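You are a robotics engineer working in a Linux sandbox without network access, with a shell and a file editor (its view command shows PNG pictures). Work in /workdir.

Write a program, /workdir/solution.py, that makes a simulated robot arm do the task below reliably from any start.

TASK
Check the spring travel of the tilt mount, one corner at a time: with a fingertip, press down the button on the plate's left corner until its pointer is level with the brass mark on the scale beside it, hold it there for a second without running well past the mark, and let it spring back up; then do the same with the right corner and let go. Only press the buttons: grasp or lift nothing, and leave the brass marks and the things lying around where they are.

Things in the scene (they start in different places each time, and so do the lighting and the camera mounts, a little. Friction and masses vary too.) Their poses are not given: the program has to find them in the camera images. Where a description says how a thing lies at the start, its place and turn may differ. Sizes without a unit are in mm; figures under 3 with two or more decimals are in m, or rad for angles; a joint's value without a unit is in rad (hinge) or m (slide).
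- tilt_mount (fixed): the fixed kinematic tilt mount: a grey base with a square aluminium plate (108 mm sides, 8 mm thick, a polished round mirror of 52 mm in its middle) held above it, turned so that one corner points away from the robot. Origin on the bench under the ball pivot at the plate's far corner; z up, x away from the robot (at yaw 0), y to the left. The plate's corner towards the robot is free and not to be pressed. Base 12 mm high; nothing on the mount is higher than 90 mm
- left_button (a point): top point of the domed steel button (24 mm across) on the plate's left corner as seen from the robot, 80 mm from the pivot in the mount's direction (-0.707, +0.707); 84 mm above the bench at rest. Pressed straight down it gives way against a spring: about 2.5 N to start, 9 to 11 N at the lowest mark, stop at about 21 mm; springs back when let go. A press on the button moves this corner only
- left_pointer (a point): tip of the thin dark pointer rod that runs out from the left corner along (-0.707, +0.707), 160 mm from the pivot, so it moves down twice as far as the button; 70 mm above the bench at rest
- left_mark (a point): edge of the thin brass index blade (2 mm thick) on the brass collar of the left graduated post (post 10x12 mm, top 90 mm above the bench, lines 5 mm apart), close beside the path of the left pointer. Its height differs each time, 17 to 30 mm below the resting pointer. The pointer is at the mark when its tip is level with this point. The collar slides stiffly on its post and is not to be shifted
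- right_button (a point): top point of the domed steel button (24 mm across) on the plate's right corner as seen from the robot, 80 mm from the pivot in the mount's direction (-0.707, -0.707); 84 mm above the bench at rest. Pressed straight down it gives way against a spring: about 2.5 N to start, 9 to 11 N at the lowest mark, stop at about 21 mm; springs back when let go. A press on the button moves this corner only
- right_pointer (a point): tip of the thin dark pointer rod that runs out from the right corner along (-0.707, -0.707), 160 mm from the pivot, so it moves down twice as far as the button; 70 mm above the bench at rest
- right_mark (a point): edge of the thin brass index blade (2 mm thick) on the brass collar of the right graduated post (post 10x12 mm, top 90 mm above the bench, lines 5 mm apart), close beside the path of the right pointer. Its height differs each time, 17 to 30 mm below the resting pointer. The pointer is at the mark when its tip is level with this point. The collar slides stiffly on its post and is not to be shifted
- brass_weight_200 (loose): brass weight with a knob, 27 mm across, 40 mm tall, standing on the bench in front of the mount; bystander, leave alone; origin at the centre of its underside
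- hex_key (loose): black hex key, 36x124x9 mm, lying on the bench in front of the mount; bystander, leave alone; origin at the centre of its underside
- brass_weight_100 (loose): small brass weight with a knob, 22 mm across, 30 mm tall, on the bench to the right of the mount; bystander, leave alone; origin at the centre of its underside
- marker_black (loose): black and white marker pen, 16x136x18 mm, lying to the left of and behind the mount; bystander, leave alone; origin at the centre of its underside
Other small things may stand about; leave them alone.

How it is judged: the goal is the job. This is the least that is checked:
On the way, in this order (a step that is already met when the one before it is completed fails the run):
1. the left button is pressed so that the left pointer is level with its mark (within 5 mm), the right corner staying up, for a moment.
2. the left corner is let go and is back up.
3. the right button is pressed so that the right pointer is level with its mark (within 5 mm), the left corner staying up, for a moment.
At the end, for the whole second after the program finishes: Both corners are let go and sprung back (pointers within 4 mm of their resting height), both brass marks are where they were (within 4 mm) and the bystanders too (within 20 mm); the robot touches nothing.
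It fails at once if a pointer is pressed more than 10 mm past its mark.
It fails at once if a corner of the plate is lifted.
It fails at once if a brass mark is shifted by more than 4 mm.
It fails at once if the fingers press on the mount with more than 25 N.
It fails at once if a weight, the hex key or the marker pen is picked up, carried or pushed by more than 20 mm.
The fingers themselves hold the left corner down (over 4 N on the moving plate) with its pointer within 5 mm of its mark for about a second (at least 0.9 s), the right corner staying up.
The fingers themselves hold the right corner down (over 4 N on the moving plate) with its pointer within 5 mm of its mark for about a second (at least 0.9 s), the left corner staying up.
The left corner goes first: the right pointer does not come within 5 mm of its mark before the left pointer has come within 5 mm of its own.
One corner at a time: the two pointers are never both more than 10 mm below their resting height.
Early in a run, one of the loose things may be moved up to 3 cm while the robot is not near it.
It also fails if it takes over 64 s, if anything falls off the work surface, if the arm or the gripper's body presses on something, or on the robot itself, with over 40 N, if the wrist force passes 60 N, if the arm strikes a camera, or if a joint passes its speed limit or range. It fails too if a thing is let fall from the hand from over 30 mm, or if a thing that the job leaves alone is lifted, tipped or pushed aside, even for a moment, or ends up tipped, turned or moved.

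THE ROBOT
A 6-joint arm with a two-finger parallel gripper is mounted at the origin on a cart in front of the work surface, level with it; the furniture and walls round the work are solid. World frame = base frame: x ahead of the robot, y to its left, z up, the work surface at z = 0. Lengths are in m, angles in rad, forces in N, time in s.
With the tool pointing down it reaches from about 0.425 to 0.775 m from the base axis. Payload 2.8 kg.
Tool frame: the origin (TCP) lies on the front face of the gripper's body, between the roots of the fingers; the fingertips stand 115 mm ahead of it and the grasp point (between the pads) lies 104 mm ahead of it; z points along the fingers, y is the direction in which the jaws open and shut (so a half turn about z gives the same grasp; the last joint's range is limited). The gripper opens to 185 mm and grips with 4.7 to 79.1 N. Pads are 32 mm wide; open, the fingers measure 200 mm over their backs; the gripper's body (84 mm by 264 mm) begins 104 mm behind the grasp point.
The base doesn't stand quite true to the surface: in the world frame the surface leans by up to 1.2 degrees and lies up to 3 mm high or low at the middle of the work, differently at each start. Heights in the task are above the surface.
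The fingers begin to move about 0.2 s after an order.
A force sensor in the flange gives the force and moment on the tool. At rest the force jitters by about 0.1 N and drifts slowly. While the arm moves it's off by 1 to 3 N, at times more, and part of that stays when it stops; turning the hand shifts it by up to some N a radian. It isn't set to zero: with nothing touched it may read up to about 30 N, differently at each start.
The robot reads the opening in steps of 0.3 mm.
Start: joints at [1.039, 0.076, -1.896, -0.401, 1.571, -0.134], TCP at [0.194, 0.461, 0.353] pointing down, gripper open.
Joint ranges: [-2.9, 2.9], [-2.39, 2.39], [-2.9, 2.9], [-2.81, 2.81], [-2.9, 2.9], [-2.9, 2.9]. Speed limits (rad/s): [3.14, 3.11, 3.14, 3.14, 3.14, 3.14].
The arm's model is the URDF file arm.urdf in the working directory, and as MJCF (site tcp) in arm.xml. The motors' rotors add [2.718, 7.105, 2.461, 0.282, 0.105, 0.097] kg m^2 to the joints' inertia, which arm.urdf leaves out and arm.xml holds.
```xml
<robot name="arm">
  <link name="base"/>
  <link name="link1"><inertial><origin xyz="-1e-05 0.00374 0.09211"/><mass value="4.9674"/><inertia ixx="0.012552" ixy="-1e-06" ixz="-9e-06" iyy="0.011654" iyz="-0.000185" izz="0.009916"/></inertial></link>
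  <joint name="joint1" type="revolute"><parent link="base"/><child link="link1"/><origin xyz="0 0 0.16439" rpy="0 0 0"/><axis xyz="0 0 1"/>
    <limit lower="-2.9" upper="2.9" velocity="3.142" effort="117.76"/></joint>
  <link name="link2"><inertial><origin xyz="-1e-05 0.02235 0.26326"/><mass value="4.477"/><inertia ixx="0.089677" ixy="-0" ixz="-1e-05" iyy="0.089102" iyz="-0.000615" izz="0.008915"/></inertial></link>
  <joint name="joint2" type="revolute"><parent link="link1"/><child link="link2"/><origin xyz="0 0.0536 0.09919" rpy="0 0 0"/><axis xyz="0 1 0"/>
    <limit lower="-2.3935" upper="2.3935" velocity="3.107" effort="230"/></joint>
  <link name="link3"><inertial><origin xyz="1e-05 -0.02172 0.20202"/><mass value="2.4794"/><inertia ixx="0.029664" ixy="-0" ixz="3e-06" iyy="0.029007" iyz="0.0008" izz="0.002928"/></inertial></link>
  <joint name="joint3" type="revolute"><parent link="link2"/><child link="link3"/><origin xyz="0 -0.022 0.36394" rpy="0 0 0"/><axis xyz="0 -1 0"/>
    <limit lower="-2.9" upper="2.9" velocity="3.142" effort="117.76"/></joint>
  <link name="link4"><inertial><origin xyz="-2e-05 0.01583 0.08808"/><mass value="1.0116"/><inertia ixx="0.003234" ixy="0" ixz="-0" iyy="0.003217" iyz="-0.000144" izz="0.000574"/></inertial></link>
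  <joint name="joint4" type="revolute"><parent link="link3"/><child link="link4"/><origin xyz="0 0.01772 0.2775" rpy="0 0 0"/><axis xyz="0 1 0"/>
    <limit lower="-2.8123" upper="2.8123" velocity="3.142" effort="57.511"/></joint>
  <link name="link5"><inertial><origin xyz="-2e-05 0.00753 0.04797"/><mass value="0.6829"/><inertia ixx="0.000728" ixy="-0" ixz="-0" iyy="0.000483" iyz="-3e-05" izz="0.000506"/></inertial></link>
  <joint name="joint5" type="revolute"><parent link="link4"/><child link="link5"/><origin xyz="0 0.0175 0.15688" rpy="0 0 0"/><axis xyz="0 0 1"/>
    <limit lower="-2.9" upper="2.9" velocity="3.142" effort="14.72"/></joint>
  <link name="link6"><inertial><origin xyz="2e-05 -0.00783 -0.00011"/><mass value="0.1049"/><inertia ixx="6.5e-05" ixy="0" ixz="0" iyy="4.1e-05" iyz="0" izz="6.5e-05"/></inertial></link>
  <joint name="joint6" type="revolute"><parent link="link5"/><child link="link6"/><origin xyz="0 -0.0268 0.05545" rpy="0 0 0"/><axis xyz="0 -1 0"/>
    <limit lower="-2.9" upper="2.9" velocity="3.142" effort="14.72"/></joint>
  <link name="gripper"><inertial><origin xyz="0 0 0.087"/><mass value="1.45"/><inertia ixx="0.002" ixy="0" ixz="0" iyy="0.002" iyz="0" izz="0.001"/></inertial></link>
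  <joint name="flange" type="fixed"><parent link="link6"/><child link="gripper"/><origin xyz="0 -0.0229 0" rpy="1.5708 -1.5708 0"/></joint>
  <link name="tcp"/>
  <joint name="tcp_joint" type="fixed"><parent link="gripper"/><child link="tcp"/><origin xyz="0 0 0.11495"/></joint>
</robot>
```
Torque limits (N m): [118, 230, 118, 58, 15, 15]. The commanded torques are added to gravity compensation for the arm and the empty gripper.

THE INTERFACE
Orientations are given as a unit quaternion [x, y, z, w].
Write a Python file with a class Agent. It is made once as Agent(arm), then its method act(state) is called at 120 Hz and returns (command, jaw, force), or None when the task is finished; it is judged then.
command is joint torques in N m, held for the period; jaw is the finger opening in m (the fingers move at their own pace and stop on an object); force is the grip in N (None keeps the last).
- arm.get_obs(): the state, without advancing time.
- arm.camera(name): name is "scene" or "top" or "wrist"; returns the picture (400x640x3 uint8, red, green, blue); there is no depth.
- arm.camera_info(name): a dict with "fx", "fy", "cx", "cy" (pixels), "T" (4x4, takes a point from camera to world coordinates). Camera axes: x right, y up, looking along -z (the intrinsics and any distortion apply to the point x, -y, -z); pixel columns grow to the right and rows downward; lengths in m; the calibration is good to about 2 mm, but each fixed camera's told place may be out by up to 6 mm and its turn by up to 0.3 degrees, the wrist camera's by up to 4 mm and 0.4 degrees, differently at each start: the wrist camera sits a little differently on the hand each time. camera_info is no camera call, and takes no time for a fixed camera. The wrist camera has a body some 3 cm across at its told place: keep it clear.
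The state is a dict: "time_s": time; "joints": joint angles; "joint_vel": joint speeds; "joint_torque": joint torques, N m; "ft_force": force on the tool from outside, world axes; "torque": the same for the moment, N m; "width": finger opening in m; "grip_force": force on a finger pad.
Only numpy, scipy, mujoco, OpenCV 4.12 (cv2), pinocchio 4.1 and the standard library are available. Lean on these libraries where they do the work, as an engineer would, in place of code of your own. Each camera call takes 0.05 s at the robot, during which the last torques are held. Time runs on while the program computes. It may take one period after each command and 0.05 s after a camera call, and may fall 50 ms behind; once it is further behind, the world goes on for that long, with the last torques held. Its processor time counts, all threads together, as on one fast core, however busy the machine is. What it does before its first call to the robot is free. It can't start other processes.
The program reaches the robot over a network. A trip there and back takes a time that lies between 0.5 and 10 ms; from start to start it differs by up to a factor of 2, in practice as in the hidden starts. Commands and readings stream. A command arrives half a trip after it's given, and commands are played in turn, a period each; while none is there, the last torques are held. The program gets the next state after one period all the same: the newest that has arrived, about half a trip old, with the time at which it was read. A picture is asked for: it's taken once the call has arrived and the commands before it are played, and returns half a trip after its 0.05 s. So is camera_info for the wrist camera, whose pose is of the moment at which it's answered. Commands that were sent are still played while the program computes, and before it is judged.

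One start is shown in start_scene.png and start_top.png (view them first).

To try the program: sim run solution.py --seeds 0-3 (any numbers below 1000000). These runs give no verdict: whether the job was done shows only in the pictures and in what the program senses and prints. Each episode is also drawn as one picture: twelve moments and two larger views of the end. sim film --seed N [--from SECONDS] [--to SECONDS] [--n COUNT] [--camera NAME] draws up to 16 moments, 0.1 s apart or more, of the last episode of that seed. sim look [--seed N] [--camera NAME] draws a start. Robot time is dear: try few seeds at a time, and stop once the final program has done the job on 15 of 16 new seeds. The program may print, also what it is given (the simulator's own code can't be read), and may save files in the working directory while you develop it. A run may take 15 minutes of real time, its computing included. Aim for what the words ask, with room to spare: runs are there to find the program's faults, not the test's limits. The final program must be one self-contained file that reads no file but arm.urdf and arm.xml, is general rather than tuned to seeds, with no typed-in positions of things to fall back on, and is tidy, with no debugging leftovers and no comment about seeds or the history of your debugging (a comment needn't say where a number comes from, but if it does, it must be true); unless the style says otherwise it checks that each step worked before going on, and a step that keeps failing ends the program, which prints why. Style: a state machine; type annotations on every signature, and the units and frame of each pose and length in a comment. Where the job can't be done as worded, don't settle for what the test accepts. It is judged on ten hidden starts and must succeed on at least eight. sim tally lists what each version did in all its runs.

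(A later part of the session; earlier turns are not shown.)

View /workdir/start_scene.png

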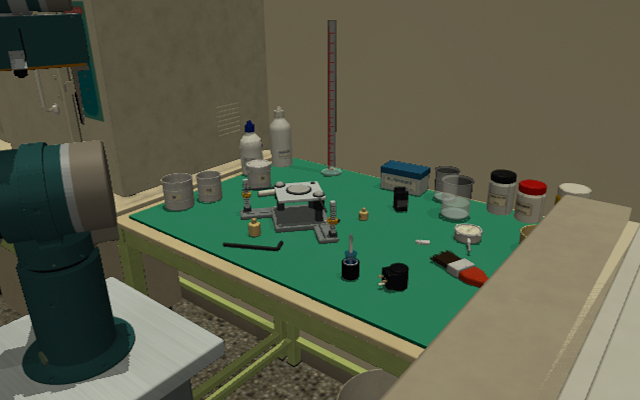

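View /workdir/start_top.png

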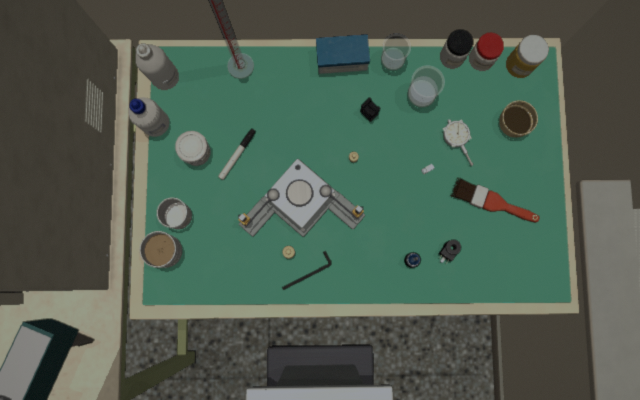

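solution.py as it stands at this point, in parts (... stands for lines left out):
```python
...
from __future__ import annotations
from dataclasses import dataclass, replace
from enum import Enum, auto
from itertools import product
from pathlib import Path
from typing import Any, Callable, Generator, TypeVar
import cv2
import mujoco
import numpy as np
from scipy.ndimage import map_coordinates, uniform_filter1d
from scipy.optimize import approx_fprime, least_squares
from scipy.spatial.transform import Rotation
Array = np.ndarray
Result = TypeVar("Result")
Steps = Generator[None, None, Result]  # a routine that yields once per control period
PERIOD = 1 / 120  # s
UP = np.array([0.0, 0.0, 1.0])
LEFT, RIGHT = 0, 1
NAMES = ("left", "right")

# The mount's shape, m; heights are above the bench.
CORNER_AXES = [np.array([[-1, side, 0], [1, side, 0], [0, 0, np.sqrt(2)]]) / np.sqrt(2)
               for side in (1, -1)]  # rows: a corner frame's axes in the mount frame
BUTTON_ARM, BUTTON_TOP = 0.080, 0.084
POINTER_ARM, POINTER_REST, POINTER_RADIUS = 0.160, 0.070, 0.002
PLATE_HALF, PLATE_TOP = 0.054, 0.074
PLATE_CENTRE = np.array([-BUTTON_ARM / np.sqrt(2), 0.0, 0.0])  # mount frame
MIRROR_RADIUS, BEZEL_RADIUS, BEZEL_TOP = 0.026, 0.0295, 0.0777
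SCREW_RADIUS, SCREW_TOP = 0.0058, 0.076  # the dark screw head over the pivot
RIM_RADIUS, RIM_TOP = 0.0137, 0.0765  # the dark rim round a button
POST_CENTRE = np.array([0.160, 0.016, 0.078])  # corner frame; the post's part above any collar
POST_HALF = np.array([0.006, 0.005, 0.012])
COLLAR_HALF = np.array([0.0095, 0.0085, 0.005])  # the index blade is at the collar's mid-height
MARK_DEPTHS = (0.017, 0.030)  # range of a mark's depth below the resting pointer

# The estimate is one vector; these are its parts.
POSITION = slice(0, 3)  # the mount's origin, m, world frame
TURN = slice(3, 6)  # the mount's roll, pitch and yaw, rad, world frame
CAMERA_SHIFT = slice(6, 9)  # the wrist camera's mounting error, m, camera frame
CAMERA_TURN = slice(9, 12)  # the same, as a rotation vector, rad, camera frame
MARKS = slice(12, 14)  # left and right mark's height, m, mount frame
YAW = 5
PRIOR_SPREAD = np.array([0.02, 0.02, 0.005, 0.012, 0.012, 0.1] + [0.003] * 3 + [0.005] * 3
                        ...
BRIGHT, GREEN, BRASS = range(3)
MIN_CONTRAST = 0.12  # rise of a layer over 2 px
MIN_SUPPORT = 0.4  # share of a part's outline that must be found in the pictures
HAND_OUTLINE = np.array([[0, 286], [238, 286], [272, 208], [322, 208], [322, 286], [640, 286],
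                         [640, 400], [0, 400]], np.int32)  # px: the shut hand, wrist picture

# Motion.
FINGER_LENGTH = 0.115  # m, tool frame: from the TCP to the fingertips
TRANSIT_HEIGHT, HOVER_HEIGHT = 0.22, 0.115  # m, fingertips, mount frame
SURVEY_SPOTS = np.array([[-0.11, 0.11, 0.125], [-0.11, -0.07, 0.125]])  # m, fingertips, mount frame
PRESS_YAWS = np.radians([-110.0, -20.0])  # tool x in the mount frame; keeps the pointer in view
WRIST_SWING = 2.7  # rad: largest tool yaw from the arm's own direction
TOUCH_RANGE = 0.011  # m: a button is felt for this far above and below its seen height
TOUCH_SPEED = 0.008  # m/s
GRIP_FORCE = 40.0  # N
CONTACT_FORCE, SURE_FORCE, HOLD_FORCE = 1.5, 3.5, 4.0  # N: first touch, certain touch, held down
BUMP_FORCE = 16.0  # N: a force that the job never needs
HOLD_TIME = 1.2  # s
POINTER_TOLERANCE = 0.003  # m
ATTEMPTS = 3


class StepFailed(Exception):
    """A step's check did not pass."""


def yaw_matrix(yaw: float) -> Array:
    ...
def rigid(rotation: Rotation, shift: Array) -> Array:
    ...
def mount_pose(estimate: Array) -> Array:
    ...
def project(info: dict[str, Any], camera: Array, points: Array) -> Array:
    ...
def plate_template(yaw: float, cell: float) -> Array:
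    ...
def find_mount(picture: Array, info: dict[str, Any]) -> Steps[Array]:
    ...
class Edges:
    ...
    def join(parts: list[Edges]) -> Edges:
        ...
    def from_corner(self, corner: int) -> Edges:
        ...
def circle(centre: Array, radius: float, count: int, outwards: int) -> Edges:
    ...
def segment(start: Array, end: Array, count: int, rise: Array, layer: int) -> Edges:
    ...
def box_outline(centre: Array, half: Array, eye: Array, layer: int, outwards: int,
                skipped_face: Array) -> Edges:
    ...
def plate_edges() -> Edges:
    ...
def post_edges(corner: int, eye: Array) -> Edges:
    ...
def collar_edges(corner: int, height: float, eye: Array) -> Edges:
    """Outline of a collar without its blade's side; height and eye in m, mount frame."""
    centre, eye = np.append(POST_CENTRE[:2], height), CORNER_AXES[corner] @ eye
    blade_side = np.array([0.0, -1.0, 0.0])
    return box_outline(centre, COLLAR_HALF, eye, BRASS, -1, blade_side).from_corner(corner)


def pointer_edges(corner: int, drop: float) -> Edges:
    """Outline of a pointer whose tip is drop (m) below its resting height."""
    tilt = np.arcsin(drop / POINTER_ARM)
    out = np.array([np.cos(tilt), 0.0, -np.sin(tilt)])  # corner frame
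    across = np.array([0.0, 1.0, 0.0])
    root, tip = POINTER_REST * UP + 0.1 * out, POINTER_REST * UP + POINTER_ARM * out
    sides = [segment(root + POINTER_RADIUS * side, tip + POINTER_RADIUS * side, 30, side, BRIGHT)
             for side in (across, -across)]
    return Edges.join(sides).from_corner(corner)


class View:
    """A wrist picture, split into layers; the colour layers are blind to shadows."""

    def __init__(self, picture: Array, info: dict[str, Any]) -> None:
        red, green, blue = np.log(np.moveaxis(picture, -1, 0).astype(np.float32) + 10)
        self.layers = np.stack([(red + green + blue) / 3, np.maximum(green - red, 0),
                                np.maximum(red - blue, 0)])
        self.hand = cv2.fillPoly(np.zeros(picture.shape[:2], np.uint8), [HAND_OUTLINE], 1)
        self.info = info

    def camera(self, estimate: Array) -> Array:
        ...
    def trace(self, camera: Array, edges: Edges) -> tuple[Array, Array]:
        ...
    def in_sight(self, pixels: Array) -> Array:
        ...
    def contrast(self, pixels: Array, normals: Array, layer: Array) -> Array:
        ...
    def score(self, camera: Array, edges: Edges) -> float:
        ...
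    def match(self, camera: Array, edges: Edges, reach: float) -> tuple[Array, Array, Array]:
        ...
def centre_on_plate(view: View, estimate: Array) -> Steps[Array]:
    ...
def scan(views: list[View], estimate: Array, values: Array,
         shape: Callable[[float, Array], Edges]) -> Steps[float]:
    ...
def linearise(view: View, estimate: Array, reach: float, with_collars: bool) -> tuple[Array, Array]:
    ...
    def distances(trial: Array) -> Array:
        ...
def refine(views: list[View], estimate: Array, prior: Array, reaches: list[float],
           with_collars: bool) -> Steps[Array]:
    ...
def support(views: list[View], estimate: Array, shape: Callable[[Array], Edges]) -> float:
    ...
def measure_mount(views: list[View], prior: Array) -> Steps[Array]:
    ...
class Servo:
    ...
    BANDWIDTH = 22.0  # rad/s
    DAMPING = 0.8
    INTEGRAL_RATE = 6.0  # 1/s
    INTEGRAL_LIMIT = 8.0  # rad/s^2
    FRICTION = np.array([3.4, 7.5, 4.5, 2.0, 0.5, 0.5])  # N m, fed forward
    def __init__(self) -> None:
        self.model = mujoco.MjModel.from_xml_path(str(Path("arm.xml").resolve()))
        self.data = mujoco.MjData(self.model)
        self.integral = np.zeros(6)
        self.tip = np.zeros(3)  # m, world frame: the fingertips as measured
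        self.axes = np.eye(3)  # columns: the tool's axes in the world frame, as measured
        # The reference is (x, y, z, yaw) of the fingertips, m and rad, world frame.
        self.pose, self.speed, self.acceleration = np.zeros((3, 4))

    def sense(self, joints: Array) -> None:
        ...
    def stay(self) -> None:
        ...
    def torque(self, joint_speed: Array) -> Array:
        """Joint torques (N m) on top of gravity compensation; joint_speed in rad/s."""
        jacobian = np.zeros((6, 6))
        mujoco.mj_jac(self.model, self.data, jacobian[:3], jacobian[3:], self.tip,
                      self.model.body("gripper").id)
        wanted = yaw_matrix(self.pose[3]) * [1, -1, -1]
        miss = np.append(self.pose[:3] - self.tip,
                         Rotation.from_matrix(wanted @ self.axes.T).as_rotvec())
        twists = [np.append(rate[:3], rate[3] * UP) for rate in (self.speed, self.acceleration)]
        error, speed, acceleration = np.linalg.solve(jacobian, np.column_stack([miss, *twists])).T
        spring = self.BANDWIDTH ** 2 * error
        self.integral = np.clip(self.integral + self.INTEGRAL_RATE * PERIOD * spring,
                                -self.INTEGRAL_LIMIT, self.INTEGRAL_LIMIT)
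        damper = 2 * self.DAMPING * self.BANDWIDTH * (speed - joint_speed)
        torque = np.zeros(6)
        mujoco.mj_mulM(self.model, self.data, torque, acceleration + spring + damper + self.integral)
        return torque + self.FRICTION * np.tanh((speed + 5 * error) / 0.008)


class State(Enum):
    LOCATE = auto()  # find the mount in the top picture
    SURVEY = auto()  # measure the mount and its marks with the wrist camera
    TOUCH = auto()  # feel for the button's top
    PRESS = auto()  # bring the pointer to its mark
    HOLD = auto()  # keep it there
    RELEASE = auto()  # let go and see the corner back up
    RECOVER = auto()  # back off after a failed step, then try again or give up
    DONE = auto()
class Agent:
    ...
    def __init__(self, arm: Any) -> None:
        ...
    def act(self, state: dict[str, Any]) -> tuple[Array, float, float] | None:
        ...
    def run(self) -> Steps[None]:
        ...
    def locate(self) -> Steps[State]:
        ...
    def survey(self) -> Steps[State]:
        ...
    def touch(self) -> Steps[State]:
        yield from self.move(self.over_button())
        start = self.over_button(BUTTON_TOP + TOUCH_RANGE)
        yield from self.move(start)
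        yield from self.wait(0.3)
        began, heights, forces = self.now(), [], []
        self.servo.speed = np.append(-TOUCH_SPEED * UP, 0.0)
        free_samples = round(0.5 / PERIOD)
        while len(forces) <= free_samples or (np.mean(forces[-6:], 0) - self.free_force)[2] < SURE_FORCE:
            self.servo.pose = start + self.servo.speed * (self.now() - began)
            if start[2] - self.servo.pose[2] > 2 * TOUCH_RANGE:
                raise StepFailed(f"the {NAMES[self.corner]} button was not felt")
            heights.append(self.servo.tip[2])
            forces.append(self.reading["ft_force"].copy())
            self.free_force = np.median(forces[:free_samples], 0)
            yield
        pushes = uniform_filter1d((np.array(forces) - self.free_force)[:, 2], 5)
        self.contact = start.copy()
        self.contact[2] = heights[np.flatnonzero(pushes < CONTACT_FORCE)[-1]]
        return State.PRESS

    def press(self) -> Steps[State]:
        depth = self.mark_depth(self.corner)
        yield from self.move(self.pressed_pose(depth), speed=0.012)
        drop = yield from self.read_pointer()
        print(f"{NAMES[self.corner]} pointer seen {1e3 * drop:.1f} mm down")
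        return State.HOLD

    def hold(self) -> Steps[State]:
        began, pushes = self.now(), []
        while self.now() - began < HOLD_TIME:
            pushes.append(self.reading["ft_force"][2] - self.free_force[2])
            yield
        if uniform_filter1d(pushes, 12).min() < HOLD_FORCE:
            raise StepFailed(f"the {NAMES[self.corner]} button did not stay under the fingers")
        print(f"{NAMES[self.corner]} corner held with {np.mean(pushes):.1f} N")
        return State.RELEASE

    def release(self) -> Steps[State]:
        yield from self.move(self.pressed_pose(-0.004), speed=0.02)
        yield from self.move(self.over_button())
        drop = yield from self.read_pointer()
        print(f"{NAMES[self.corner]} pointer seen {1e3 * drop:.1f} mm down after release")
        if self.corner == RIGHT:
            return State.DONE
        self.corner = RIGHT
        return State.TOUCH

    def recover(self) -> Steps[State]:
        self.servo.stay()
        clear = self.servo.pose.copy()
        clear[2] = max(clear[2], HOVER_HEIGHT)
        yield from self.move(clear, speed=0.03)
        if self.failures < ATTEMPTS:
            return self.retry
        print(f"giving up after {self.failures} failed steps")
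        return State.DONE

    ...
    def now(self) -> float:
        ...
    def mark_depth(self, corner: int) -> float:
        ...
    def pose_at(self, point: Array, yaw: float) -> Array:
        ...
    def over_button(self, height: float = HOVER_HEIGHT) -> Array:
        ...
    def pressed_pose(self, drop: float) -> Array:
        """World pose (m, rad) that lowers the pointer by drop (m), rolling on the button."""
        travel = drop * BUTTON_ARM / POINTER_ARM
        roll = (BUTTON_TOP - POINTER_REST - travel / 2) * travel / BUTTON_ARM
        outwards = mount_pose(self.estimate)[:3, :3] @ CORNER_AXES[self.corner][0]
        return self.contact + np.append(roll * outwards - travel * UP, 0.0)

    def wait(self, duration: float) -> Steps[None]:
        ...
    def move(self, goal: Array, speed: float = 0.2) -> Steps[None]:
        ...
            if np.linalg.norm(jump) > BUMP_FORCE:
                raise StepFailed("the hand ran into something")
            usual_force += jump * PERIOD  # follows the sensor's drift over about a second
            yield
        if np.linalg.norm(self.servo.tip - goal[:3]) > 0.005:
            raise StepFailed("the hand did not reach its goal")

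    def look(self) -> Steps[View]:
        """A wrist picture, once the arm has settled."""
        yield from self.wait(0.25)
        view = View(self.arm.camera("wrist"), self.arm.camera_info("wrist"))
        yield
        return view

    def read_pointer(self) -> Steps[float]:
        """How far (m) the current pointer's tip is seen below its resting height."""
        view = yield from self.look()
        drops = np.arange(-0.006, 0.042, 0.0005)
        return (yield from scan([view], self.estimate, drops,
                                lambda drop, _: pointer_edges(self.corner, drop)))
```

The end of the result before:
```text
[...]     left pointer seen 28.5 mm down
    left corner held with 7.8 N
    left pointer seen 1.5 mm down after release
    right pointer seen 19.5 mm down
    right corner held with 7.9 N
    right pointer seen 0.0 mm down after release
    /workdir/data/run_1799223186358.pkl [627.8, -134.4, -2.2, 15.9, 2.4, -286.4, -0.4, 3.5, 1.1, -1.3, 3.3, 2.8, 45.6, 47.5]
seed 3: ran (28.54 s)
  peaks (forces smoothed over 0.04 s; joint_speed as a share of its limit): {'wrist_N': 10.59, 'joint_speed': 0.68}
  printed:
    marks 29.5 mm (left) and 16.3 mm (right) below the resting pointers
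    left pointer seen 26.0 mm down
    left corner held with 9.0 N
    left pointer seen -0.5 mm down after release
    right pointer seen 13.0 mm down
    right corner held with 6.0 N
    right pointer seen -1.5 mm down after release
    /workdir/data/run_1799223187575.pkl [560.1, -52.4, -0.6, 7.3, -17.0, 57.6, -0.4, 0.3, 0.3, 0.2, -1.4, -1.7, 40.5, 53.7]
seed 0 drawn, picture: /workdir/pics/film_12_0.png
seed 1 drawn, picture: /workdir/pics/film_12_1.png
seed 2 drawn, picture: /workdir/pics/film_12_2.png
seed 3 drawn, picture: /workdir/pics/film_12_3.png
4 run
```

```bash
cd /workdir; cat > dev/b.py <<'E'
import sys;sys.path.insert(0,'.')
from solution import *
import pickle,glob
def crop(v,im,e,c,d,w=70,h=60,Z=6):
    cam=v.camera(e);u,vv=np.round(project(v.info,cam,np.array([.145,.004,.05])@CORNER_AXES[c]));u0=u-w//2;v0=vv-h//2
    o=cv2.resize(cv2.getRectSubPix(im,(w,h),(u-.5,vv-.5)),None,fx=Z,fy=Z,interpolation=cv2.INTER_CUBIC)
    o=cv2.convertScaleAbs(o,alpha=1.4)
    for E,col in ((pointer_edges(c,d),(255,0,0)),(collar_edges(c,e[12+c],cam[:3,3]),(0,0,255)),(post_edges(c,cam[:3,3]),(0,0,255))):
        for p in project(v.info,cam,E.points[::2]): cv2.circle(o,(int((p[0]-u0+.5)*Z),int((p[1]-v0+.5)*Z)),1,col,-1)
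    return o
if __name__=='__main__':
  rows=[]
  for f in sorted(glob.glob('data/run_*'))[-4:]:
    log,pics,e=pickle.load(open(f,'rb'));r=[]
    for i,c,d in [(4,0,.07-e[12]),(5,0,0),(6,1,.07-e[13]),(7,1,0)]:
        r.append(crop(View(*pics[i][1:3]),pics[i][1],e,c,d))
    rows.append(np.hstack(r))
  cv2.imwrite('pics/z1.png',np.vstack(rows)[...,::-1])
  import matplotlib
E
python dev/b.py; python - <<'E'
import pickle,glob,numpy as np
np.set_printoptions(suppress=True,linewidth=200,precision=2)
log,pics,e=pickle.load(open(sorted(glob.glob('/workdir/data/run_*'))[0],'rb'))
print(log[:,10].max(),[ (round(p[3]['t'],1),p[3]['contact'][2]*1000) for p in pics])
for i in (4,6):
  t=pics[i][3]['t']
  for r in log[(log[:,0]>t-2.1)&(log[:,0]<t+2.4)][::10]: print('%.2f'%r[0],r[1:4]*1000,(r[1:4]-r[4:7])*1000,r[7:10])
E
```

View /workdir/pics/z1.png

```text
0.027037125999999967 [(0.0, np.float64(0.0)), (4.0, np.float64(0.0)), (5.2, np.float64(0.0)), (7.5, np.float64(0.0)), (13.2, np.float64(86.00224079091005)), (16.9, np.float64(86.00224079091005)), (23.3, np.float64(84.88690529963684)), (27.0, np.float64(84.88690529963684))]
11.06 [619.68  -2.95  90.24] [ 0.01 -0.06  0.02] [ 0.27 -0.2  -0.11]
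11.14 [619.67  -2.94  89.56] [-0.01 -0.05  0.01] [-0.79 -0.22  0.1 ]
11.22 [619.68  -2.95  88.89] [ 0.   -0.05  0.  ] [-0.    0.07 -0.04]
11.31 [619.67  -2.94  88.2 ] [-0.01 -0.05 -0.02] [-0.58 -0.15 -0.43]
11.39 [619.66  -2.95  87.54] [-0.01 -0.05 -0.01] [-0.39 -0.08 -0.08]
11.47 [619.68  -2.95  86.89] [ 0.   -0.05  0.  ] [-0.1   0.02 -0.89]
11.56 [619.69  -2.95  86.24] [ 0.02 -0.06  0.02] [-0.48 -0.08  0.46]
11.64 [619.88  -2.93  85.78] [ 0.2  -0.04  0.23] [-1.57  0.83  3.03]
11.72 [619.89  -2.9   85.16] [ 0.22 -0.    0.27] [-1.73  1.93  3.59]
11.81 [619.85  -2.93  84.44] [ 0.17 -0.04  0.22] [-1.28  1.3   3.29]
11.89 [619.83  -2.89  83.87] [ 0.16  0.01 -0.01] [-1.51  1.86  1.89]
11.97 [619.92  -2.89  83.98] [ 0.25 -0.01  0.24] [-1.17  2.02  3.88]
12.06 [619.75  -2.91  83.47] [ 0.1  -0.07  0.24] [-0.46  1.51  3.33]
12.14 [619.76  -2.88  82.41] [ 0.15 -0.13  0.14] [-0.56  1.69  4.04]
12.22 [619.76  -2.87  81.04] [ 0.21 -0.24  0.15] [-1.51  2.82  5.33]
12.31 [619.62  -2.81  79.33] [ 0.15 -0.34  0.14] [-1.82  3.99  6.11]
12.39 [619.54  -2.67  77.51] [ 0.15 -0.36  0.17] [-1.92  4.5   6.52]
12.47 [619.72  -2.58  75.9 ] [ 0.4  -0.44  0.37] [-1.91  2.76  7.91]
12.56 [619.84  -2.45  74.46] [ 0.59 -0.44  0.52] [-1.49  1.6   7.86]
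12.64 [619.88  -2.36  73.31] [ 0.69 -0.46  0.59] [-1.23  0.22  8.66]
12.72 [619.89  -2.3   72.54] [ 0.72 -0.48  0.59] [-0.82 -0.71  8.75]
12.81 [619.81  -2.31  72.24] [ 0.66 -0.51  0.63] [ 0.36 -0.8   8.73]
12.89 [619.83  -2.25  72.26] [ 0.68 -0.46  0.7 ] [ 0.21 -2.4   8.83]
12.97 [619.82  -2.25  72.26] [ 0.67 -0.46  0.7 ] [ 0.41 -2.61  8.78]
13.06 [619.82  -2.23  72.27] [ 0.68 -0.44  0.71] [ 0.6  -3.32  8.55]
13.14 [619.67  -2.28  72.15] [ 0.52 -0.49  0.59] [ 1.45 -3.42  8.82]
13.29 [619.67  -2.26  72.16] [ 0.52 -0.47  0.6 ] [ 1.2  -3.61  8.94]
13.38 [619.67  -2.26  72.16] [ 0.52 -0.47  0.6 ] [ 1.65 -3.82  8.76]
13.46 [619.63  -2.27  72.03] [ 0.48 -0.48  0.47] [ 1.49 -3.85  8.82]
13.54 [619.5   -2.28  71.91] [ 0.35 -0.49  0.35] [ 2.24 -4.87  9.21]
13.62 [619.49  -2.26  71.9 ] [ 0.34 -0.47  0.34] [ 2.65 -5.39  8.83]
13.71 [619.49  -2.26  71.9 ] [ 0.34 -0.47  0.34] [ 2.8  -5.49  9.18]
13.79 [619.48  -2.26  71.9 ] [ 0.33 -0.47  0.34] [ 2.5  -5.44  8.82]
13.88 [619.49  -2.26  71.91] [ 0.34 -0.47  0.35] [ 2.67 -5.36  9.16]
13.96 [619.46  -2.26  71.84] [ 0.31 -0.47  0.28] [ 2.21 -5.51  9.56]
14.04 [619.46  -2.25  71.79] [ 0.31 -0.46  0.24] [ 2.86 -5.21  9.17]
14.12 [619.35  -2.27  71.71] [ 0.2  -0.48  0.15] [ 3.63 -6.12  9.14]
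14.21 [619.34  -2.27  71.7 ] [ 0.19 -0.48  0.14] [ 3.7  -6.27  9.51]
14.29 [619.34  -2.27  71.7 ] [ 0.2  -0.48  0.14] [ 3.77 -5.89  8.96]
14.38 [619.34  -2.27  71.7 ] [ 0.2  -0.48  0.14] [ 3.57 -6.16  9.36]
14.46 [619.35  -2.22  71.71] [ 0.2  -0.43  0.16] [ 4.16 -7.33  9.13]
14.54 [619.35  -2.22  71.71] [ 0.2  -0.43  0.15] [ 4.02 -7.47  9.1 ]
14.62 [619.35  -2.22  71.71] [ 0.2  -0.43  0.15] [ 4.05 -7.56  8.85]
14.71 [619.35  -2.22  71.71] [ 0.2  -0.43  0.15] [ 4.2  -7.38  9.13]
14.79 [619.34  -2.22  71.7 ] [ 0.2  -0.43  0.15] [ 3.92 -7.46  9.04]
14.88 [619.35  -2.21  71.71] [ 0.2  -0.42  0.15] [ 4.05 -7.28  9.11]
14.96 [619.36  -2.21  71.71] [ 0.21 -0.42  0.16] [ 3.97 -7.06  9.07]
15.04 [619.35  -2.22  71.7 ] [ 0.2  -0.43  0.15] [ 3.82 -7.31  8.83]
15.12 [619.35  -2.22  71.71] [ 0.2  -0.43  0.15] [ 3.91 -7.29  9.16]
15.21 [619.35  -2.21  71.7 ] [ 0.2  -0.42  0.15] [ 3.93 -7.4   8.79]
15.29 [619.35  -2.22  71.71] [ 0.2  -0.42  0.1 ] [ 3.86 -6.94  9.07]
15.38 [619.1   -2.25  71.53] [-0.07 -0.4  -0.66] [ 5.71 -8.96  8.47]
15.46 [618.92  -2.25  72.55] [-0.31 -0.28 -1.12] [ 7.17 -9.21  8.29]
15.54 [618.91  -2.21  75.11] [-0.43 -0.03 -0.93] [ 6.21 -8.74  6.1 ]
21.18 [ 582.08 -109.74   89.96] [-0.02 -0.14  0.01] [-0.55 -0.06  0.24]
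21.26 [ 582.1  -109.75   89.33] [ 0.01 -0.15  0.05] [ 0.09 -0.1   0.38]
21.34 [ 582.07 -109.74   88.59] [-0.03 -0.14 -0.03] [-0.29  0.03  0.08]
21.43 [ 582.07 -109.74   87.94] [-0.03 -0.13 -0.01] [0.11 0.57 0.24]
21.51 [ 582.06 -109.73   87.27] [-0.04 -0.13 -0.01] [-0.6   0.29 -0.27]
21.59 [ 582.12 -109.58   86.64] [0.02 0.02 0.02] [-0.14  0.05 -0.33]
21.68 [ 582.12 -109.58   85.96] [0.03 0.02 0.01] [-0.26  0.11 -0.39]
21.76 [ 582.09 -109.56   85.26] [-0.01  0.04 -0.03] [-0.22  0.58  0.15]
21.84 [ 582.19 -109.63   84.73] [ 0.09 -0.03  0.11] [-1.02  0.01  2.29]
21.93 [ 582.22 -109.67   84.16] [ 0.13 -0.06  0.21] [-2.68 -0.23  3.94]
22.01 [ 582.15 -109.74   83.94] [ 0.06 -0.14  0.03] [-2.11  0.06  3.14]
22.09 [ 582.18 -109.75   83.93] [ 0.11 -0.13  0.3 ] [-2.15 -0.04  4.1 ]
22.18 [ 582.05 -109.72   83.11] [ 0.04 -0.08  0.16] [-2.67 -0.47  3.91]
22.26 [ 582.02 -109.72   81.95] [ 0.1  -0.03  0.12] [-2.63 -0.32  4.62]
22.34 [ 582.05 -109.71   80.56] [0.26 0.04 0.22] [-1.7   0.22  4.87]
22.43 [ 581.99 -109.72   78.86] [0.35 0.1  0.28] [-2.13 -0.29  6.03]
22.51 [ 581.88 -109.69   77.04] [0.4  0.21 0.32] [-2.68 -0.52  6.83]
22.59 [ 581.79 -109.67   75.32] [0.47 0.3  0.38] [-2.97 -1.1   7.96]
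22.68 [ 581.74 -109.65   73.82] [0.55 0.38 0.44] [-2.77 -1.97  7.83]
22.76 [ 581.69 -109.68   72.66] [0.59 0.4  0.46] [-2.74 -0.76  8.66]
22.84 [ 581.68 -109.86   71.95] [0.65 0.25 0.5 ] [-0.88  0.41  8.53]
22.93 [ 581.67 -109.94   71.7 ] [0.67 0.19 0.59] [-0.28  1.2   9.27]
23.01 [ 581.66 -110.01   71.69] [0.66 0.12 0.65] [-0.16  1.74  8.9 ]
23.09 [ 581.65 -110.07   71.7 ] [0.66 0.06 0.65] [0.66 1.73 8.8 ]
23.18 [ 581.65 -110.12   71.71] [0.66 0.01 0.66] [0.7  2.19 8.92]
23.26 [ 581.65 -110.16   71.71] [ 0.66 -0.03  0.67] [1.24 2.38 8.78]
23.41 [ 581.43 -110.05   71.53] [0.44 0.08 0.48] [4.39 3.28 8.97]
23.49 [ 581.44 -110.05   71.54] [0.45 0.08 0.49] [5.02 3.54 8.99]
23.57 [ 581.44 -110.04   71.53] [0.45 0.09 0.49] [4.53 3.33 9.04]
23.66 [ 581.41 -110.11   71.44] [0.42 0.02 0.39] [5.44 3.7  8.61]
23.74 [ 581.41 -110.09   71.41] [0.42 0.04 0.36] [5.45 3.56 8.96]
23.82 [ 581.41 -110.1    71.41] [0.42 0.03 0.36] [5.76 3.87 9.28]
23.91 [ 581.41 -110.1    71.41] [0.42 0.03 0.36] [5.87 3.49 9.17]
23.99 [ 581.41 -110.1    71.41] [0.42 0.03 0.36] [5.51 3.71 9.1 ]
24.07 [ 581.39 -110.09   71.34] [0.4  0.04 0.29] [5.94 4.11 8.42]
24.16 [ 581.39 -110.08   71.29] [0.39 0.05 0.24] [5.93 3.71 9.4 ]
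24.24 [ 581.38 -110.17   71.3 ] [ 0.38 -0.04  0.25] [6.98 3.9  9.03]
24.32 [ 581.39 -110.11   71.29] [0.4  0.02 0.24] [6.13 3.68 9.37]
24.41 [ 581.39 -110.11   71.29] [0.4  0.02 0.24] [5.89 4.13 9.13]
24.49 [ 581.38 -110.1    71.29] [0.39 0.03 0.24] [6.67 3.67 9.34]
24.57 [ 581.29 -110.04   71.2 ] [0.3  0.09 0.16] [7.8  4.17 8.94]
24.66 [ 581.29 -110.05   71.2 ] [0.3  0.08 0.15] [7.79 4.62 8.94]
24.74 [ 581.29 -110.04   71.2 ] [0.3  0.09 0.15] [7.5  3.97 9.22]
24.82 [ 581.29 -110.05   71.21] [0.3  0.08 0.16] [7.7  4.37 9.01]
24.91 [ 581.29 -110.05   71.2 ] [0.3  0.08 0.16] [7.34 4.29 9.21]
24.99 [ 581.29 -110.05   71.21] [0.3  0.08 0.16] [7.36 4.14 9.13]
25.07 [ 581.28 -110.05   71.2 ] [0.29 0.08 0.15] [7.65 4.1  9.23]
25.16 [ 581.29 -110.05   71.21] [0.3  0.08 0.16] [7.64 4.01 9.28]
25.24 [ 581.29 -110.04   71.2 ] [0.3  0.09 0.16] [7.54 4.23 9.34]
25.32 [ 581.29 -110.05   71.21] [0.3  0.08 0.16] [7.53 4.56 9.16]
25.41 [ 581.29 -110.04   71.21] [0.3  0.08 0.11] [7.5  4.65 8.97]
25.49 [ 581.29 -110.05   71.22] [ 0.23  0.05 -0.5 ] [8.05 4.67 8.43]
25.57 [ 581.09 -109.94   72.35] [-0.11  0.09 -0.93] [10.71  4.56  7.42]
25.66 [ 580.93 -109.94   74.83] [-0.48 -0.02 -0.9 ] [8.49 4.42 5.45]
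Traceback (most recent call last):
  File "/workdir/dev/b.py", line 19, in <module>
    import matplotlib
ModuleNotFoundError: No module named 'matplotlib'
```

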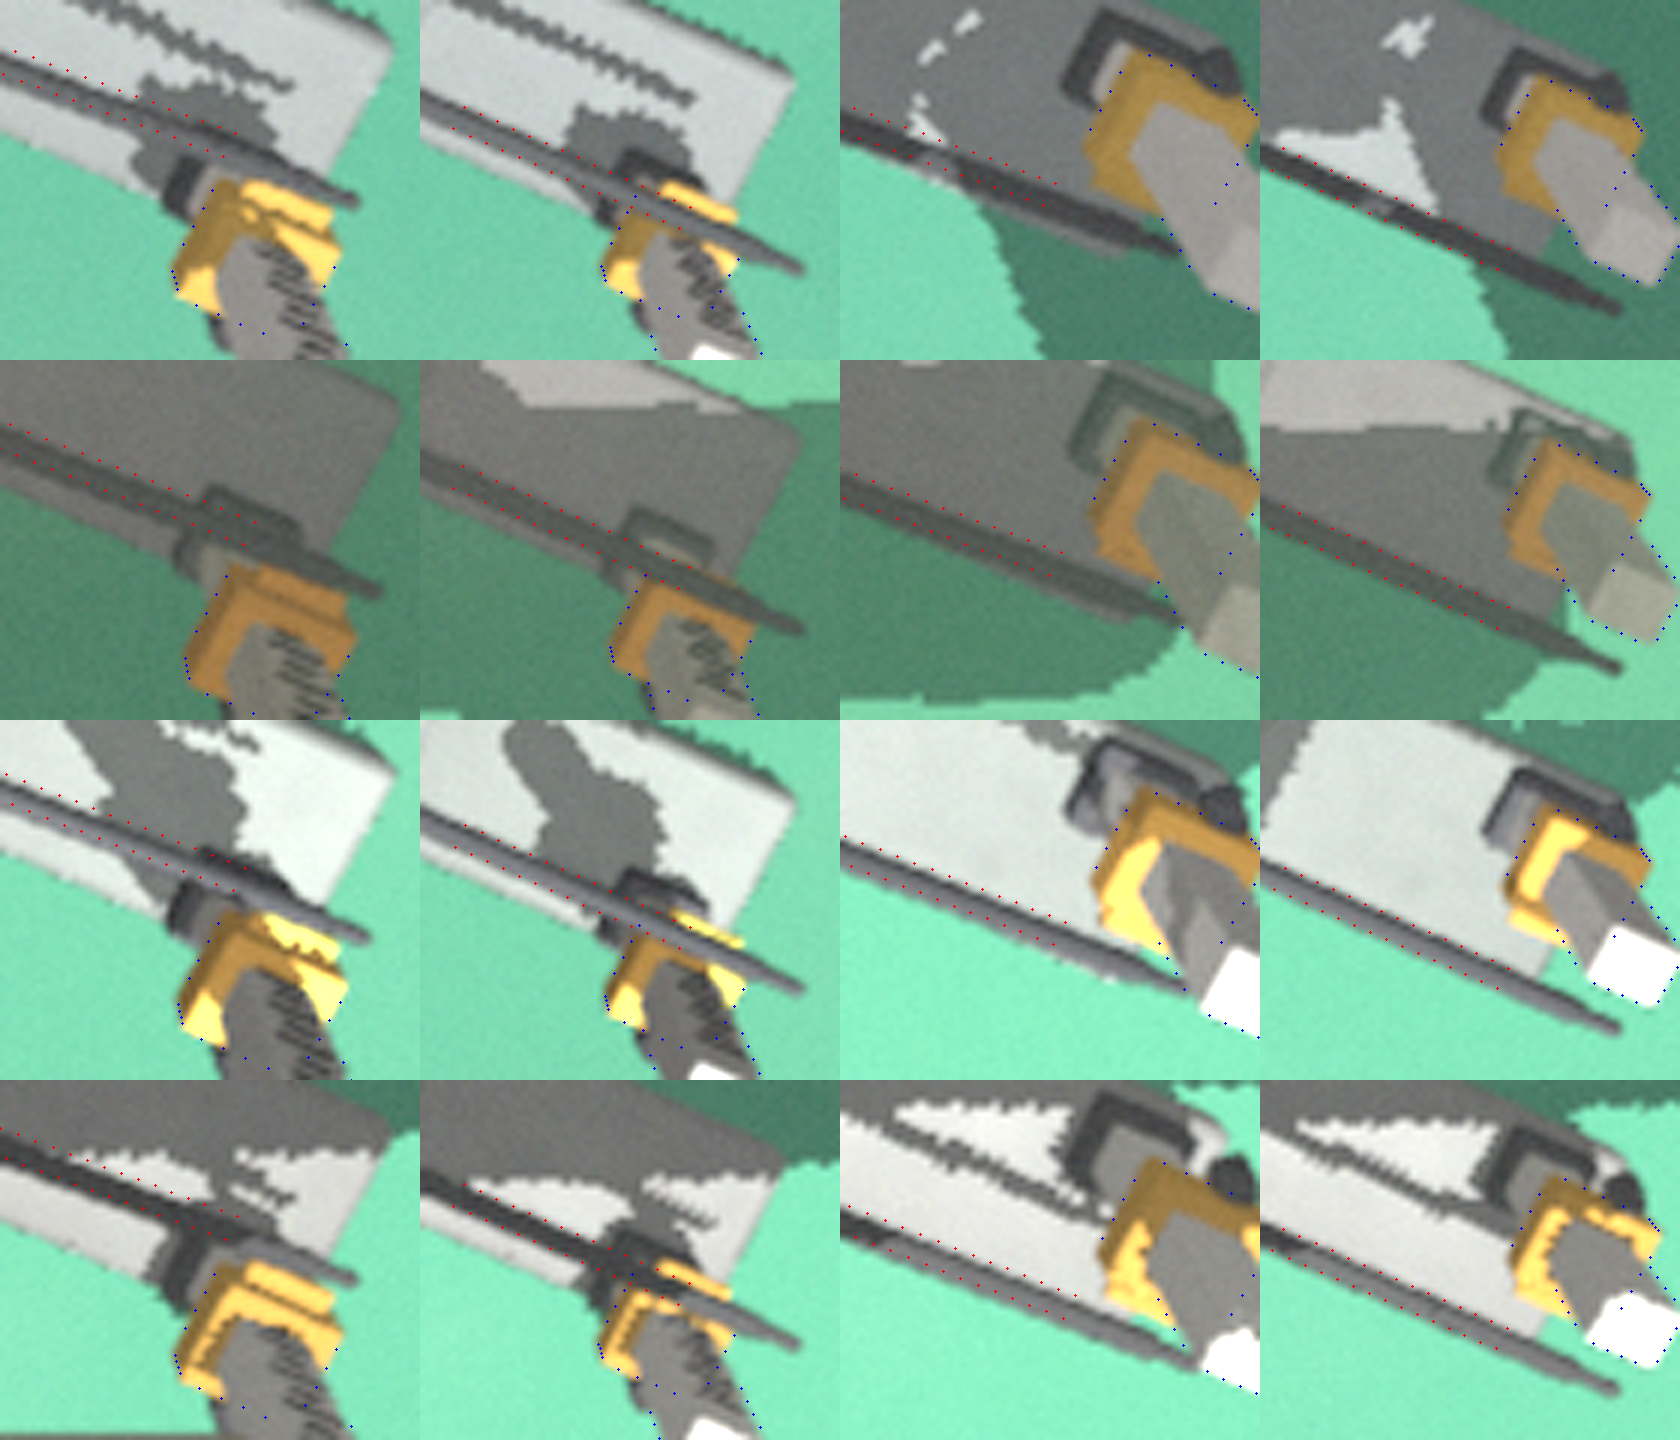

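```bash
cd /workdir; python - <<'E'
s=open('solution.py').read()
a=s.index('def pointer_edges'); b=s.index('class View:')
s=s[:a]+'''def pointer_edges(corner: int, drop: float) -> Edges:
    """Outline of a pointer whose tip is drop (m) below its resting height."""
    tilt = np.arcsin(drop / POINTER_ARM)
    out = np.array([np.cos(tilt), 0.0, -np.sin(tilt)])  # corner frame
    across = np.array([0.0, 1.0, 0.0])
    tip = POINTER_REST * UP + POINTER_ARM * out
    end = tip + NEEDLE_RADIUS * out
    parts = [segment(end - NEEDLE_RADIUS * across, end + NEEDLE_RADIUS * across, 10, out, GREEN)]
    for side in (across, -across):
        needle, rod = tip + NEEDLE_RADIUS * side, tip - NEEDLE_LENGTH * out + ROD_RADIUS * side
        parts += [segment(needle - NEEDLE_LENGTH * out, needle, 8, side, GREEN),
                  segment(rod - ROD_LENGTH * out, rod, 12, side, BRIGHT)]
    return Edges.join(parts).from_corner(corner)


'''+s[b:]
s=s.replace("POINTER_ARM, POINTER_REST, POINTER_RADIUS = 0.160, 0.070, 0.002\n","POINTER_ARM, POINTER_REST = 0.160, 0.070\nROD_RADIUS, ROD_LENGTH = 0.002, 0.056  # the pointer's shaft\nNEEDLE_RADIUS, NEEDLE_LENGTH = 0.0012, 0.008  # its thinner end\n")
open('solution.py','w').write(s)
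E
cat > dev/c.py <<'E'
import sys;sys.path.insert(0,'.');sys.path.insert(0,'dev')
from b import *
np.set_printoptions(suppress=True,linewidth=200,precision=1)
D=np.arange(-.006,.042,.00025);rows=[]
N=int(sys.argv[1])
for f in sorted(glob.glob('data/run_*'))[-N:]:
    log,pics,e=pickle.load(open(f,'rb'));r=[]
    for n,im,info,m in pics[4:]:
        c=m['corner'];v=View(im,info);cam=v.camera(e);S=[]
        for d in D:
            E=pointer_edges(c,d);s=np.tanh(2*v.contrast(*v.trace(cam,E),E.layer));k=np.arange(len(s))
            S.append([s.sum(),s[:10].sum(),s[(k>=10)&(E.layer==GREEN)].sum(),s[E.layer==BRIGHT].sum()])
        S=np.array(S);print(c,'mark %.1f kin %.1f'%((.07-e[12+c])*1e3,2e3*(m['contact'][2]-m['tip'][2])),D[S.argmax(0)]*1e3,S.max(0))
E
python dev/c.py 4
```

```text
0 mark 28.9 kin 27.7 [25.5 11.8  2.5 25.5] [12.   6.1  1.1 12.5]
0 mark 28.9 kin -63.9 [ 9.3  9.8  0.  -0.7] [11.6  6.8  0.7 10.2]
1 mark 27.7 kin 26.4 [23.  18.3 15.  23.3] [17.2  4.4  2.6 16.5]
1 mark 27.7 kin -63.7 [-2.  15.  -1.7 -1.2] [25.7  5.9  6.  19.5]
0 mark 19.2 kin 18.4 [14.5 -6.   8.  15.3] [7.2 6.6 0.9 8. ]
0 mark 19.2 kin -64.5 [-0.5 12.3  6.5 -0.7] [6.7 4.8 1.4 8. ]
1 mark 25.5 kin 24.6 [16.8 17.  14.3 22. ] [7.7 4.4 4.9 7.7]
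1 mark 25.5 kin -64.4 [-1.7 13.  -2.2 -0.2] [12.8  5.4  4.9  7.6]
0 mark 24.4 kin 23.1 [26.   8.5 -2.7 23.3] [9.2 6.3 1.  9.1]
0 mark 24.4 kin -62.9 [ 7.3 -6.   8.3  3.3] [13.6  5.1  0.9  9.1]
1 mark 22.5 kin 21.5 [17.8 15.  14.8 19.8] [18.6  3.6  4.9 16.3]
1 mark 22.5 kin -62.5 [-1.2 15.  -1.5 -0.2] [23.4  6.9  7.9 15.3]
0 mark 29.5 kin 28.6 [24.8 12.8  3.  24.8] [18.8  7.1  2.  18.7]
0 mark 29.5 kin -67.1 [-2.5 11.  -0.5 -1. ] [19.9  7.   1.4 17.9]
1 mark 16.3 kin 15.4 [12.3 20.5 10.8 12.8] [23.   4.6  5.9 17.5]
1 mark 16.3 kin -66.4 [-1.7 15.3 -2.  -1. ] [25.1  7.   8.  16.8]
```

```bash
cd /workdir; cat > dev/d.py <<'E'
import sys;sys.path.insert(0,'.');sys.path.insert(0,'dev')
from b import *
T=[]
for f in sorted(glob.glob('data/run_*'))[-4:]:
    log,pics,e=pickle.load(open(f,'rb'))
    for i,c in [(1,1),(2,0),(5,0),(7,1)]:
        v=View(*pics[i][1:3]);A,B=np.meshgrid(np.arange(145,180,.08),np.arange(8,-8,-.08))
        uv=project(v.info,v.camera(e),np.stack([A,B,A*0+70],-1)@CORNER_AXES[c]/1000).astype(np.float32)
        im=cv2.remap(pics[i][1],uv,None,cv2.INTER_CUBIC)
        for a in (150,160,165,170,175): cv2.line(im,(int((a-145)/.08),135),(int((a-145)/.08),200),(255,0,0))
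        for b in (-2,0,2): cv2.line(im,(390,int((8-b)/.08)),(440,int((8-b)/.08)),(255,0,0))
        T.append(im)
cv2.imwrite('pics/z1.png',np.vstack([np.hstack(T[i:i+4]) for i in (0,4,8,12)])[...,::-1])
E
python dev/d.py
```

View /workdir/pics/z1.png

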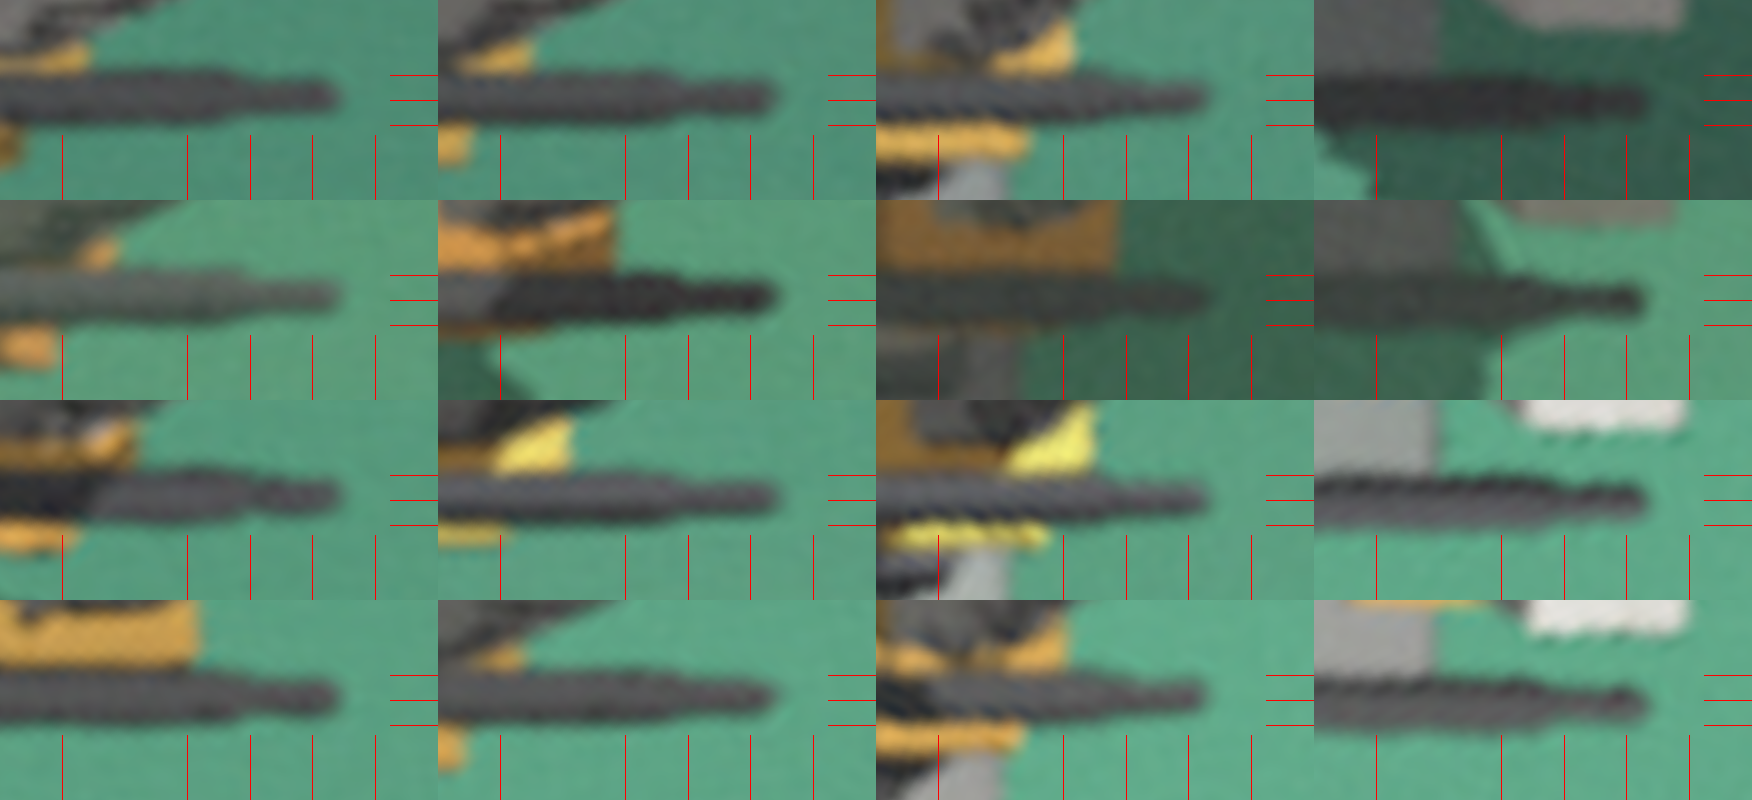

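```bash
cd /workdir; python - <<'E'
s=open('solution.py').read()
def rep(a,b):
    global s
    assert s.count(a)==1,a
    s=s.replace(a,b)
rep("ROD_RADIUS, ROD_LENGTH = 0.002, 0.056  # the pointer's shaft\nNEEDLE_RADIUS, NEEDLE_LENGTH = 0.0012, 0.008  # its thinner end\n",
"ROD_RADIUS, ROD_START = 0.0022, 0.096  # the pointer's shaft; distances are from the pivot\nNEEDLE_RADIUS, NEEDLE_START, NEEDLE_END = 0.0013, 0.164, 0.1716  # its thin end, past the blade\n")
a=s.index('def pointer_edges'); b=s.index('class View:')
s=s[:a]+'''def pointer_edges(corner: int, drop: float) -> Edges:
    """Outline of a pointer that is drop (m) below its resting height at the blade."""
    tilt = np.arcsin(drop / POINTER_ARM)
    out = np.array([np.cos(tilt), 0.0, -np.sin(tilt)])  # corner frame
    across = np.array([0.0, 1.0, 0.0])
    root, neck, end = POINTER_REST * UP + np.outer([ROD_START, NEEDLE_START, NEEDLE_END], out)
    parts = [segment(end - NEEDLE_RADIUS * across, end + NEEDLE_RADIUS * across, 12, out, GREEN)]
    for side in (across, -across):
        needle, rod = NEEDLE_RADIUS * side, ROD_RADIUS * side
        parts += [segment(neck + needle, end + needle, 8, side, GREEN),
                  segment(root + rod, neck + rod, 10, side, BRIGHT)]
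    return Edges.join(parts).from_corner(corner)


'''+s[b:]
rep("np.radians([-110.0, -20.0])","np.radians([-110.0, 120.0])")
rep("MARK_DEPTHS = (0.017, 0.030)  # range of a mark's depth below the resting pointer\n",
"MARK_DEPTHS = (0.017, 0.030)  # range of a mark's depth below the resting pointer\nSPRING_PRELOAD, SPRING_RATE = 2.5, 500.0  # N and N/m, at a button\n")
rep("POINTER_TOLERANCE = 0.003  # m\n","""CONTACT_GIVE = 0.0008  # m: fingertip travel that does not reach a pressed button
POINTER_TOLERANCE = 0.0015  # m: a pointer seen this near its mark is level with it
POINTER_TRIM = 0.004  # m: the most by which the pictures may correct the felt depth
REST_TOLERANCE = 0.003  # m: a pointer seen this near its resting height is back up
""")
rep("""        self.pose, self.speed, self.acceleration = np.zeros((3, 4))
""","""        self.pose, self.speed, self.acceleration = np.zeros((3, 4))
        self.spring_top = -np.inf  # m, world z: below it a button's spring force is fed forward
""")
rep("""        self.integral = np.clip(self.integral + self.INTEGRAL_RATE * PERIOD * spring,
                                -self.INTEGRAL_LIMIT, self.INTEGRAL_LIMIT)
""","""        if self.speed.any():  # at rest the integral would only wind up against stiction
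            self.integral = np.clip(self.integral + self.INTEGRAL_RATE * PERIOD * spring,
                                    -self.INTEGRAL_LIMIT, self.INTEGRAL_LIMIT)
""")
rep("""        return torque + self.FRICTION""","""        travel = self.spring_top - self.pose[2]
        if travel > 0:
            torque -= jacobian[2] * (SPRING_PRELOAD + SPRING_RATE * travel)
        return torque + self.FRICTION""")
rep("""< CONTACT_FORCE)[-1]]
""","""< CONTACT_FORCE)[-1]]
        self.servo.spring_top = self.contact[2]
""")
a=s.index('    def press('); b=s.index('    def hold(')
s=s[:a]+'''    def press(self) -> Steps[State]:
        depth, trim = self.mark_depth(self.corner), 0.0  # m, at the pointer
        for _ in range(ATTEMPTS):
            yield from self.move(self.pressed_pose(depth + trim), speed=0.012)
            short = depth - (yield from self.read_pointer())
            print(f"{NAMES[self.corner]} pointer seen {1e3 * short:+.1f} mm above its mark")
            if abs(short) <= POINTER_TOLERANCE:
                return State.HOLD
            trim = np.clip(trim + short, -POINTER_TRIM, POINTER_TRIM)
        raise StepFailed(f"the {NAMES[self.corner]} pointer does not come level with its mark")

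'''+s[b:]
rep("""        yield from self.move(self.pressed_pose(-0.004), speed=0.02)
        yield from self.move(self.over_button())
        drop = yield from self.read_pointer()
        print(f"{NAMES[self.corner]} pointer seen {1e3 * drop:.1f} mm down after release")
""","""        yield from self.lift()
        drop = yield from self.read_pointer()
        if abs(drop) > REST_TOLERANCE:
            raise StepFailed(f"the {NAMES[self.corner]} pointer is {1e3 * drop:.1f} mm off its rest")
        print(f"{NAMES[self.corner]} corner is back up")
""")
rep("""        clear = self.servo.pose.copy()
        clear[2] = max(clear[2], HOVER_HEIGHT)
        yield from self.move(clear, speed=0.03)
""","""        yield from self.lift()
""")
rep("""    def look(self)""",'''    def lift(self) -> Steps[None]:
        """Rise straight up, off any button, to the hovering height."""
        clear = self.servo.pose.copy()
        clear[2] = max(clear[2], self.over_button()[2])
        yield from self.move(clear, speed=0.03)
        self.servo.spring_top = -np.inf

    def look(self)''')
rep("outwards - travel * UP","outwards - (travel + CONTACT_GIVE) * UP")
rep("""How far (m) the current pointer's tip is seen below its resting height.""","How far (m) the current pointer is seen below its resting height.")
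rep("0.042, 0.0005)","0.042, 0.0004)")
open('solution.py','w').write(s)
E
sed -i 's/s\[:10\]/s[:12]/;s/k>=10/k>=12/' dev/c.py; python dev/c.py 4
```

```text
0 mark 28.9 kin 27.7 [25.  35.3 24.8 25.3] [23.9  8.3  8.1 10.1]
0 mark 28.9 kin -63.9 [-0.5 32.8 -0.5 -1.5] [25.3  8.3 10.8  8.5]
1 mark 27.7 kin 26.4 [24.  34.5 23.8 23. ] [22.9  4.2  8.3 13.8]
1 mark 27.7 kin -63.7 [-0.2  0.  -0.2 -0.5] [31.5  6.5  9.8 15.2]
0 mark 19.2 kin 18.4 [16.  34.3 16.  15.5] [19.8  7.6  7.   7.5]
0 mark 19.2 kin -64.5 [-0.2 32.3 -0.2 -1. ] [20.6  6.7  8.4  7.3]
1 mark 25.5 kin 24.6 [22.5 33.8 22.3 21.8] [13.7  4.1  6.3  7.3]
1 mark 25.5 kin -64.4 [ 0.3  0.8  0.  -0.2] [21.5  5.6  9.   7.2]
0 mark 24.4 kin 23.1 [20.8 35.  20.5 29. ] [21.1  7.9  9.   8.2]
0 mark 24.4 kin -62.9 [ 0.  32.8 -0.2  0.5] [24.9  8.3 11.   7.5]
1 mark 22.5 kin 21.5 [19.5 19.5 19.5 19.3] [25.8  2.2  9.4 14.1]
1 mark 22.5 kin -62.5 [-0.2 -0.2 -0.5 -0.2] [31.6  7.1 11.3 13.3]
0 mark 29.5 kin 28.6 [26.5 35.8 26.3 25. ] [29.8  8.6  9.2 14.5]
0 mark 29.5 kin -67.1 [ 0.  33.5 -0.5 -0.7] [32.   8.7 11.  15.1]
1 mark 16.3 kin 15.4 [12.5 12.3 13.  12.5] [26.7  3.2  8.9 14.9]
1 mark 16.3 kin -66.4 [-0.7 -0.2 -0.7 -0.7] [31.6  6.5 11.1 14.1]
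```

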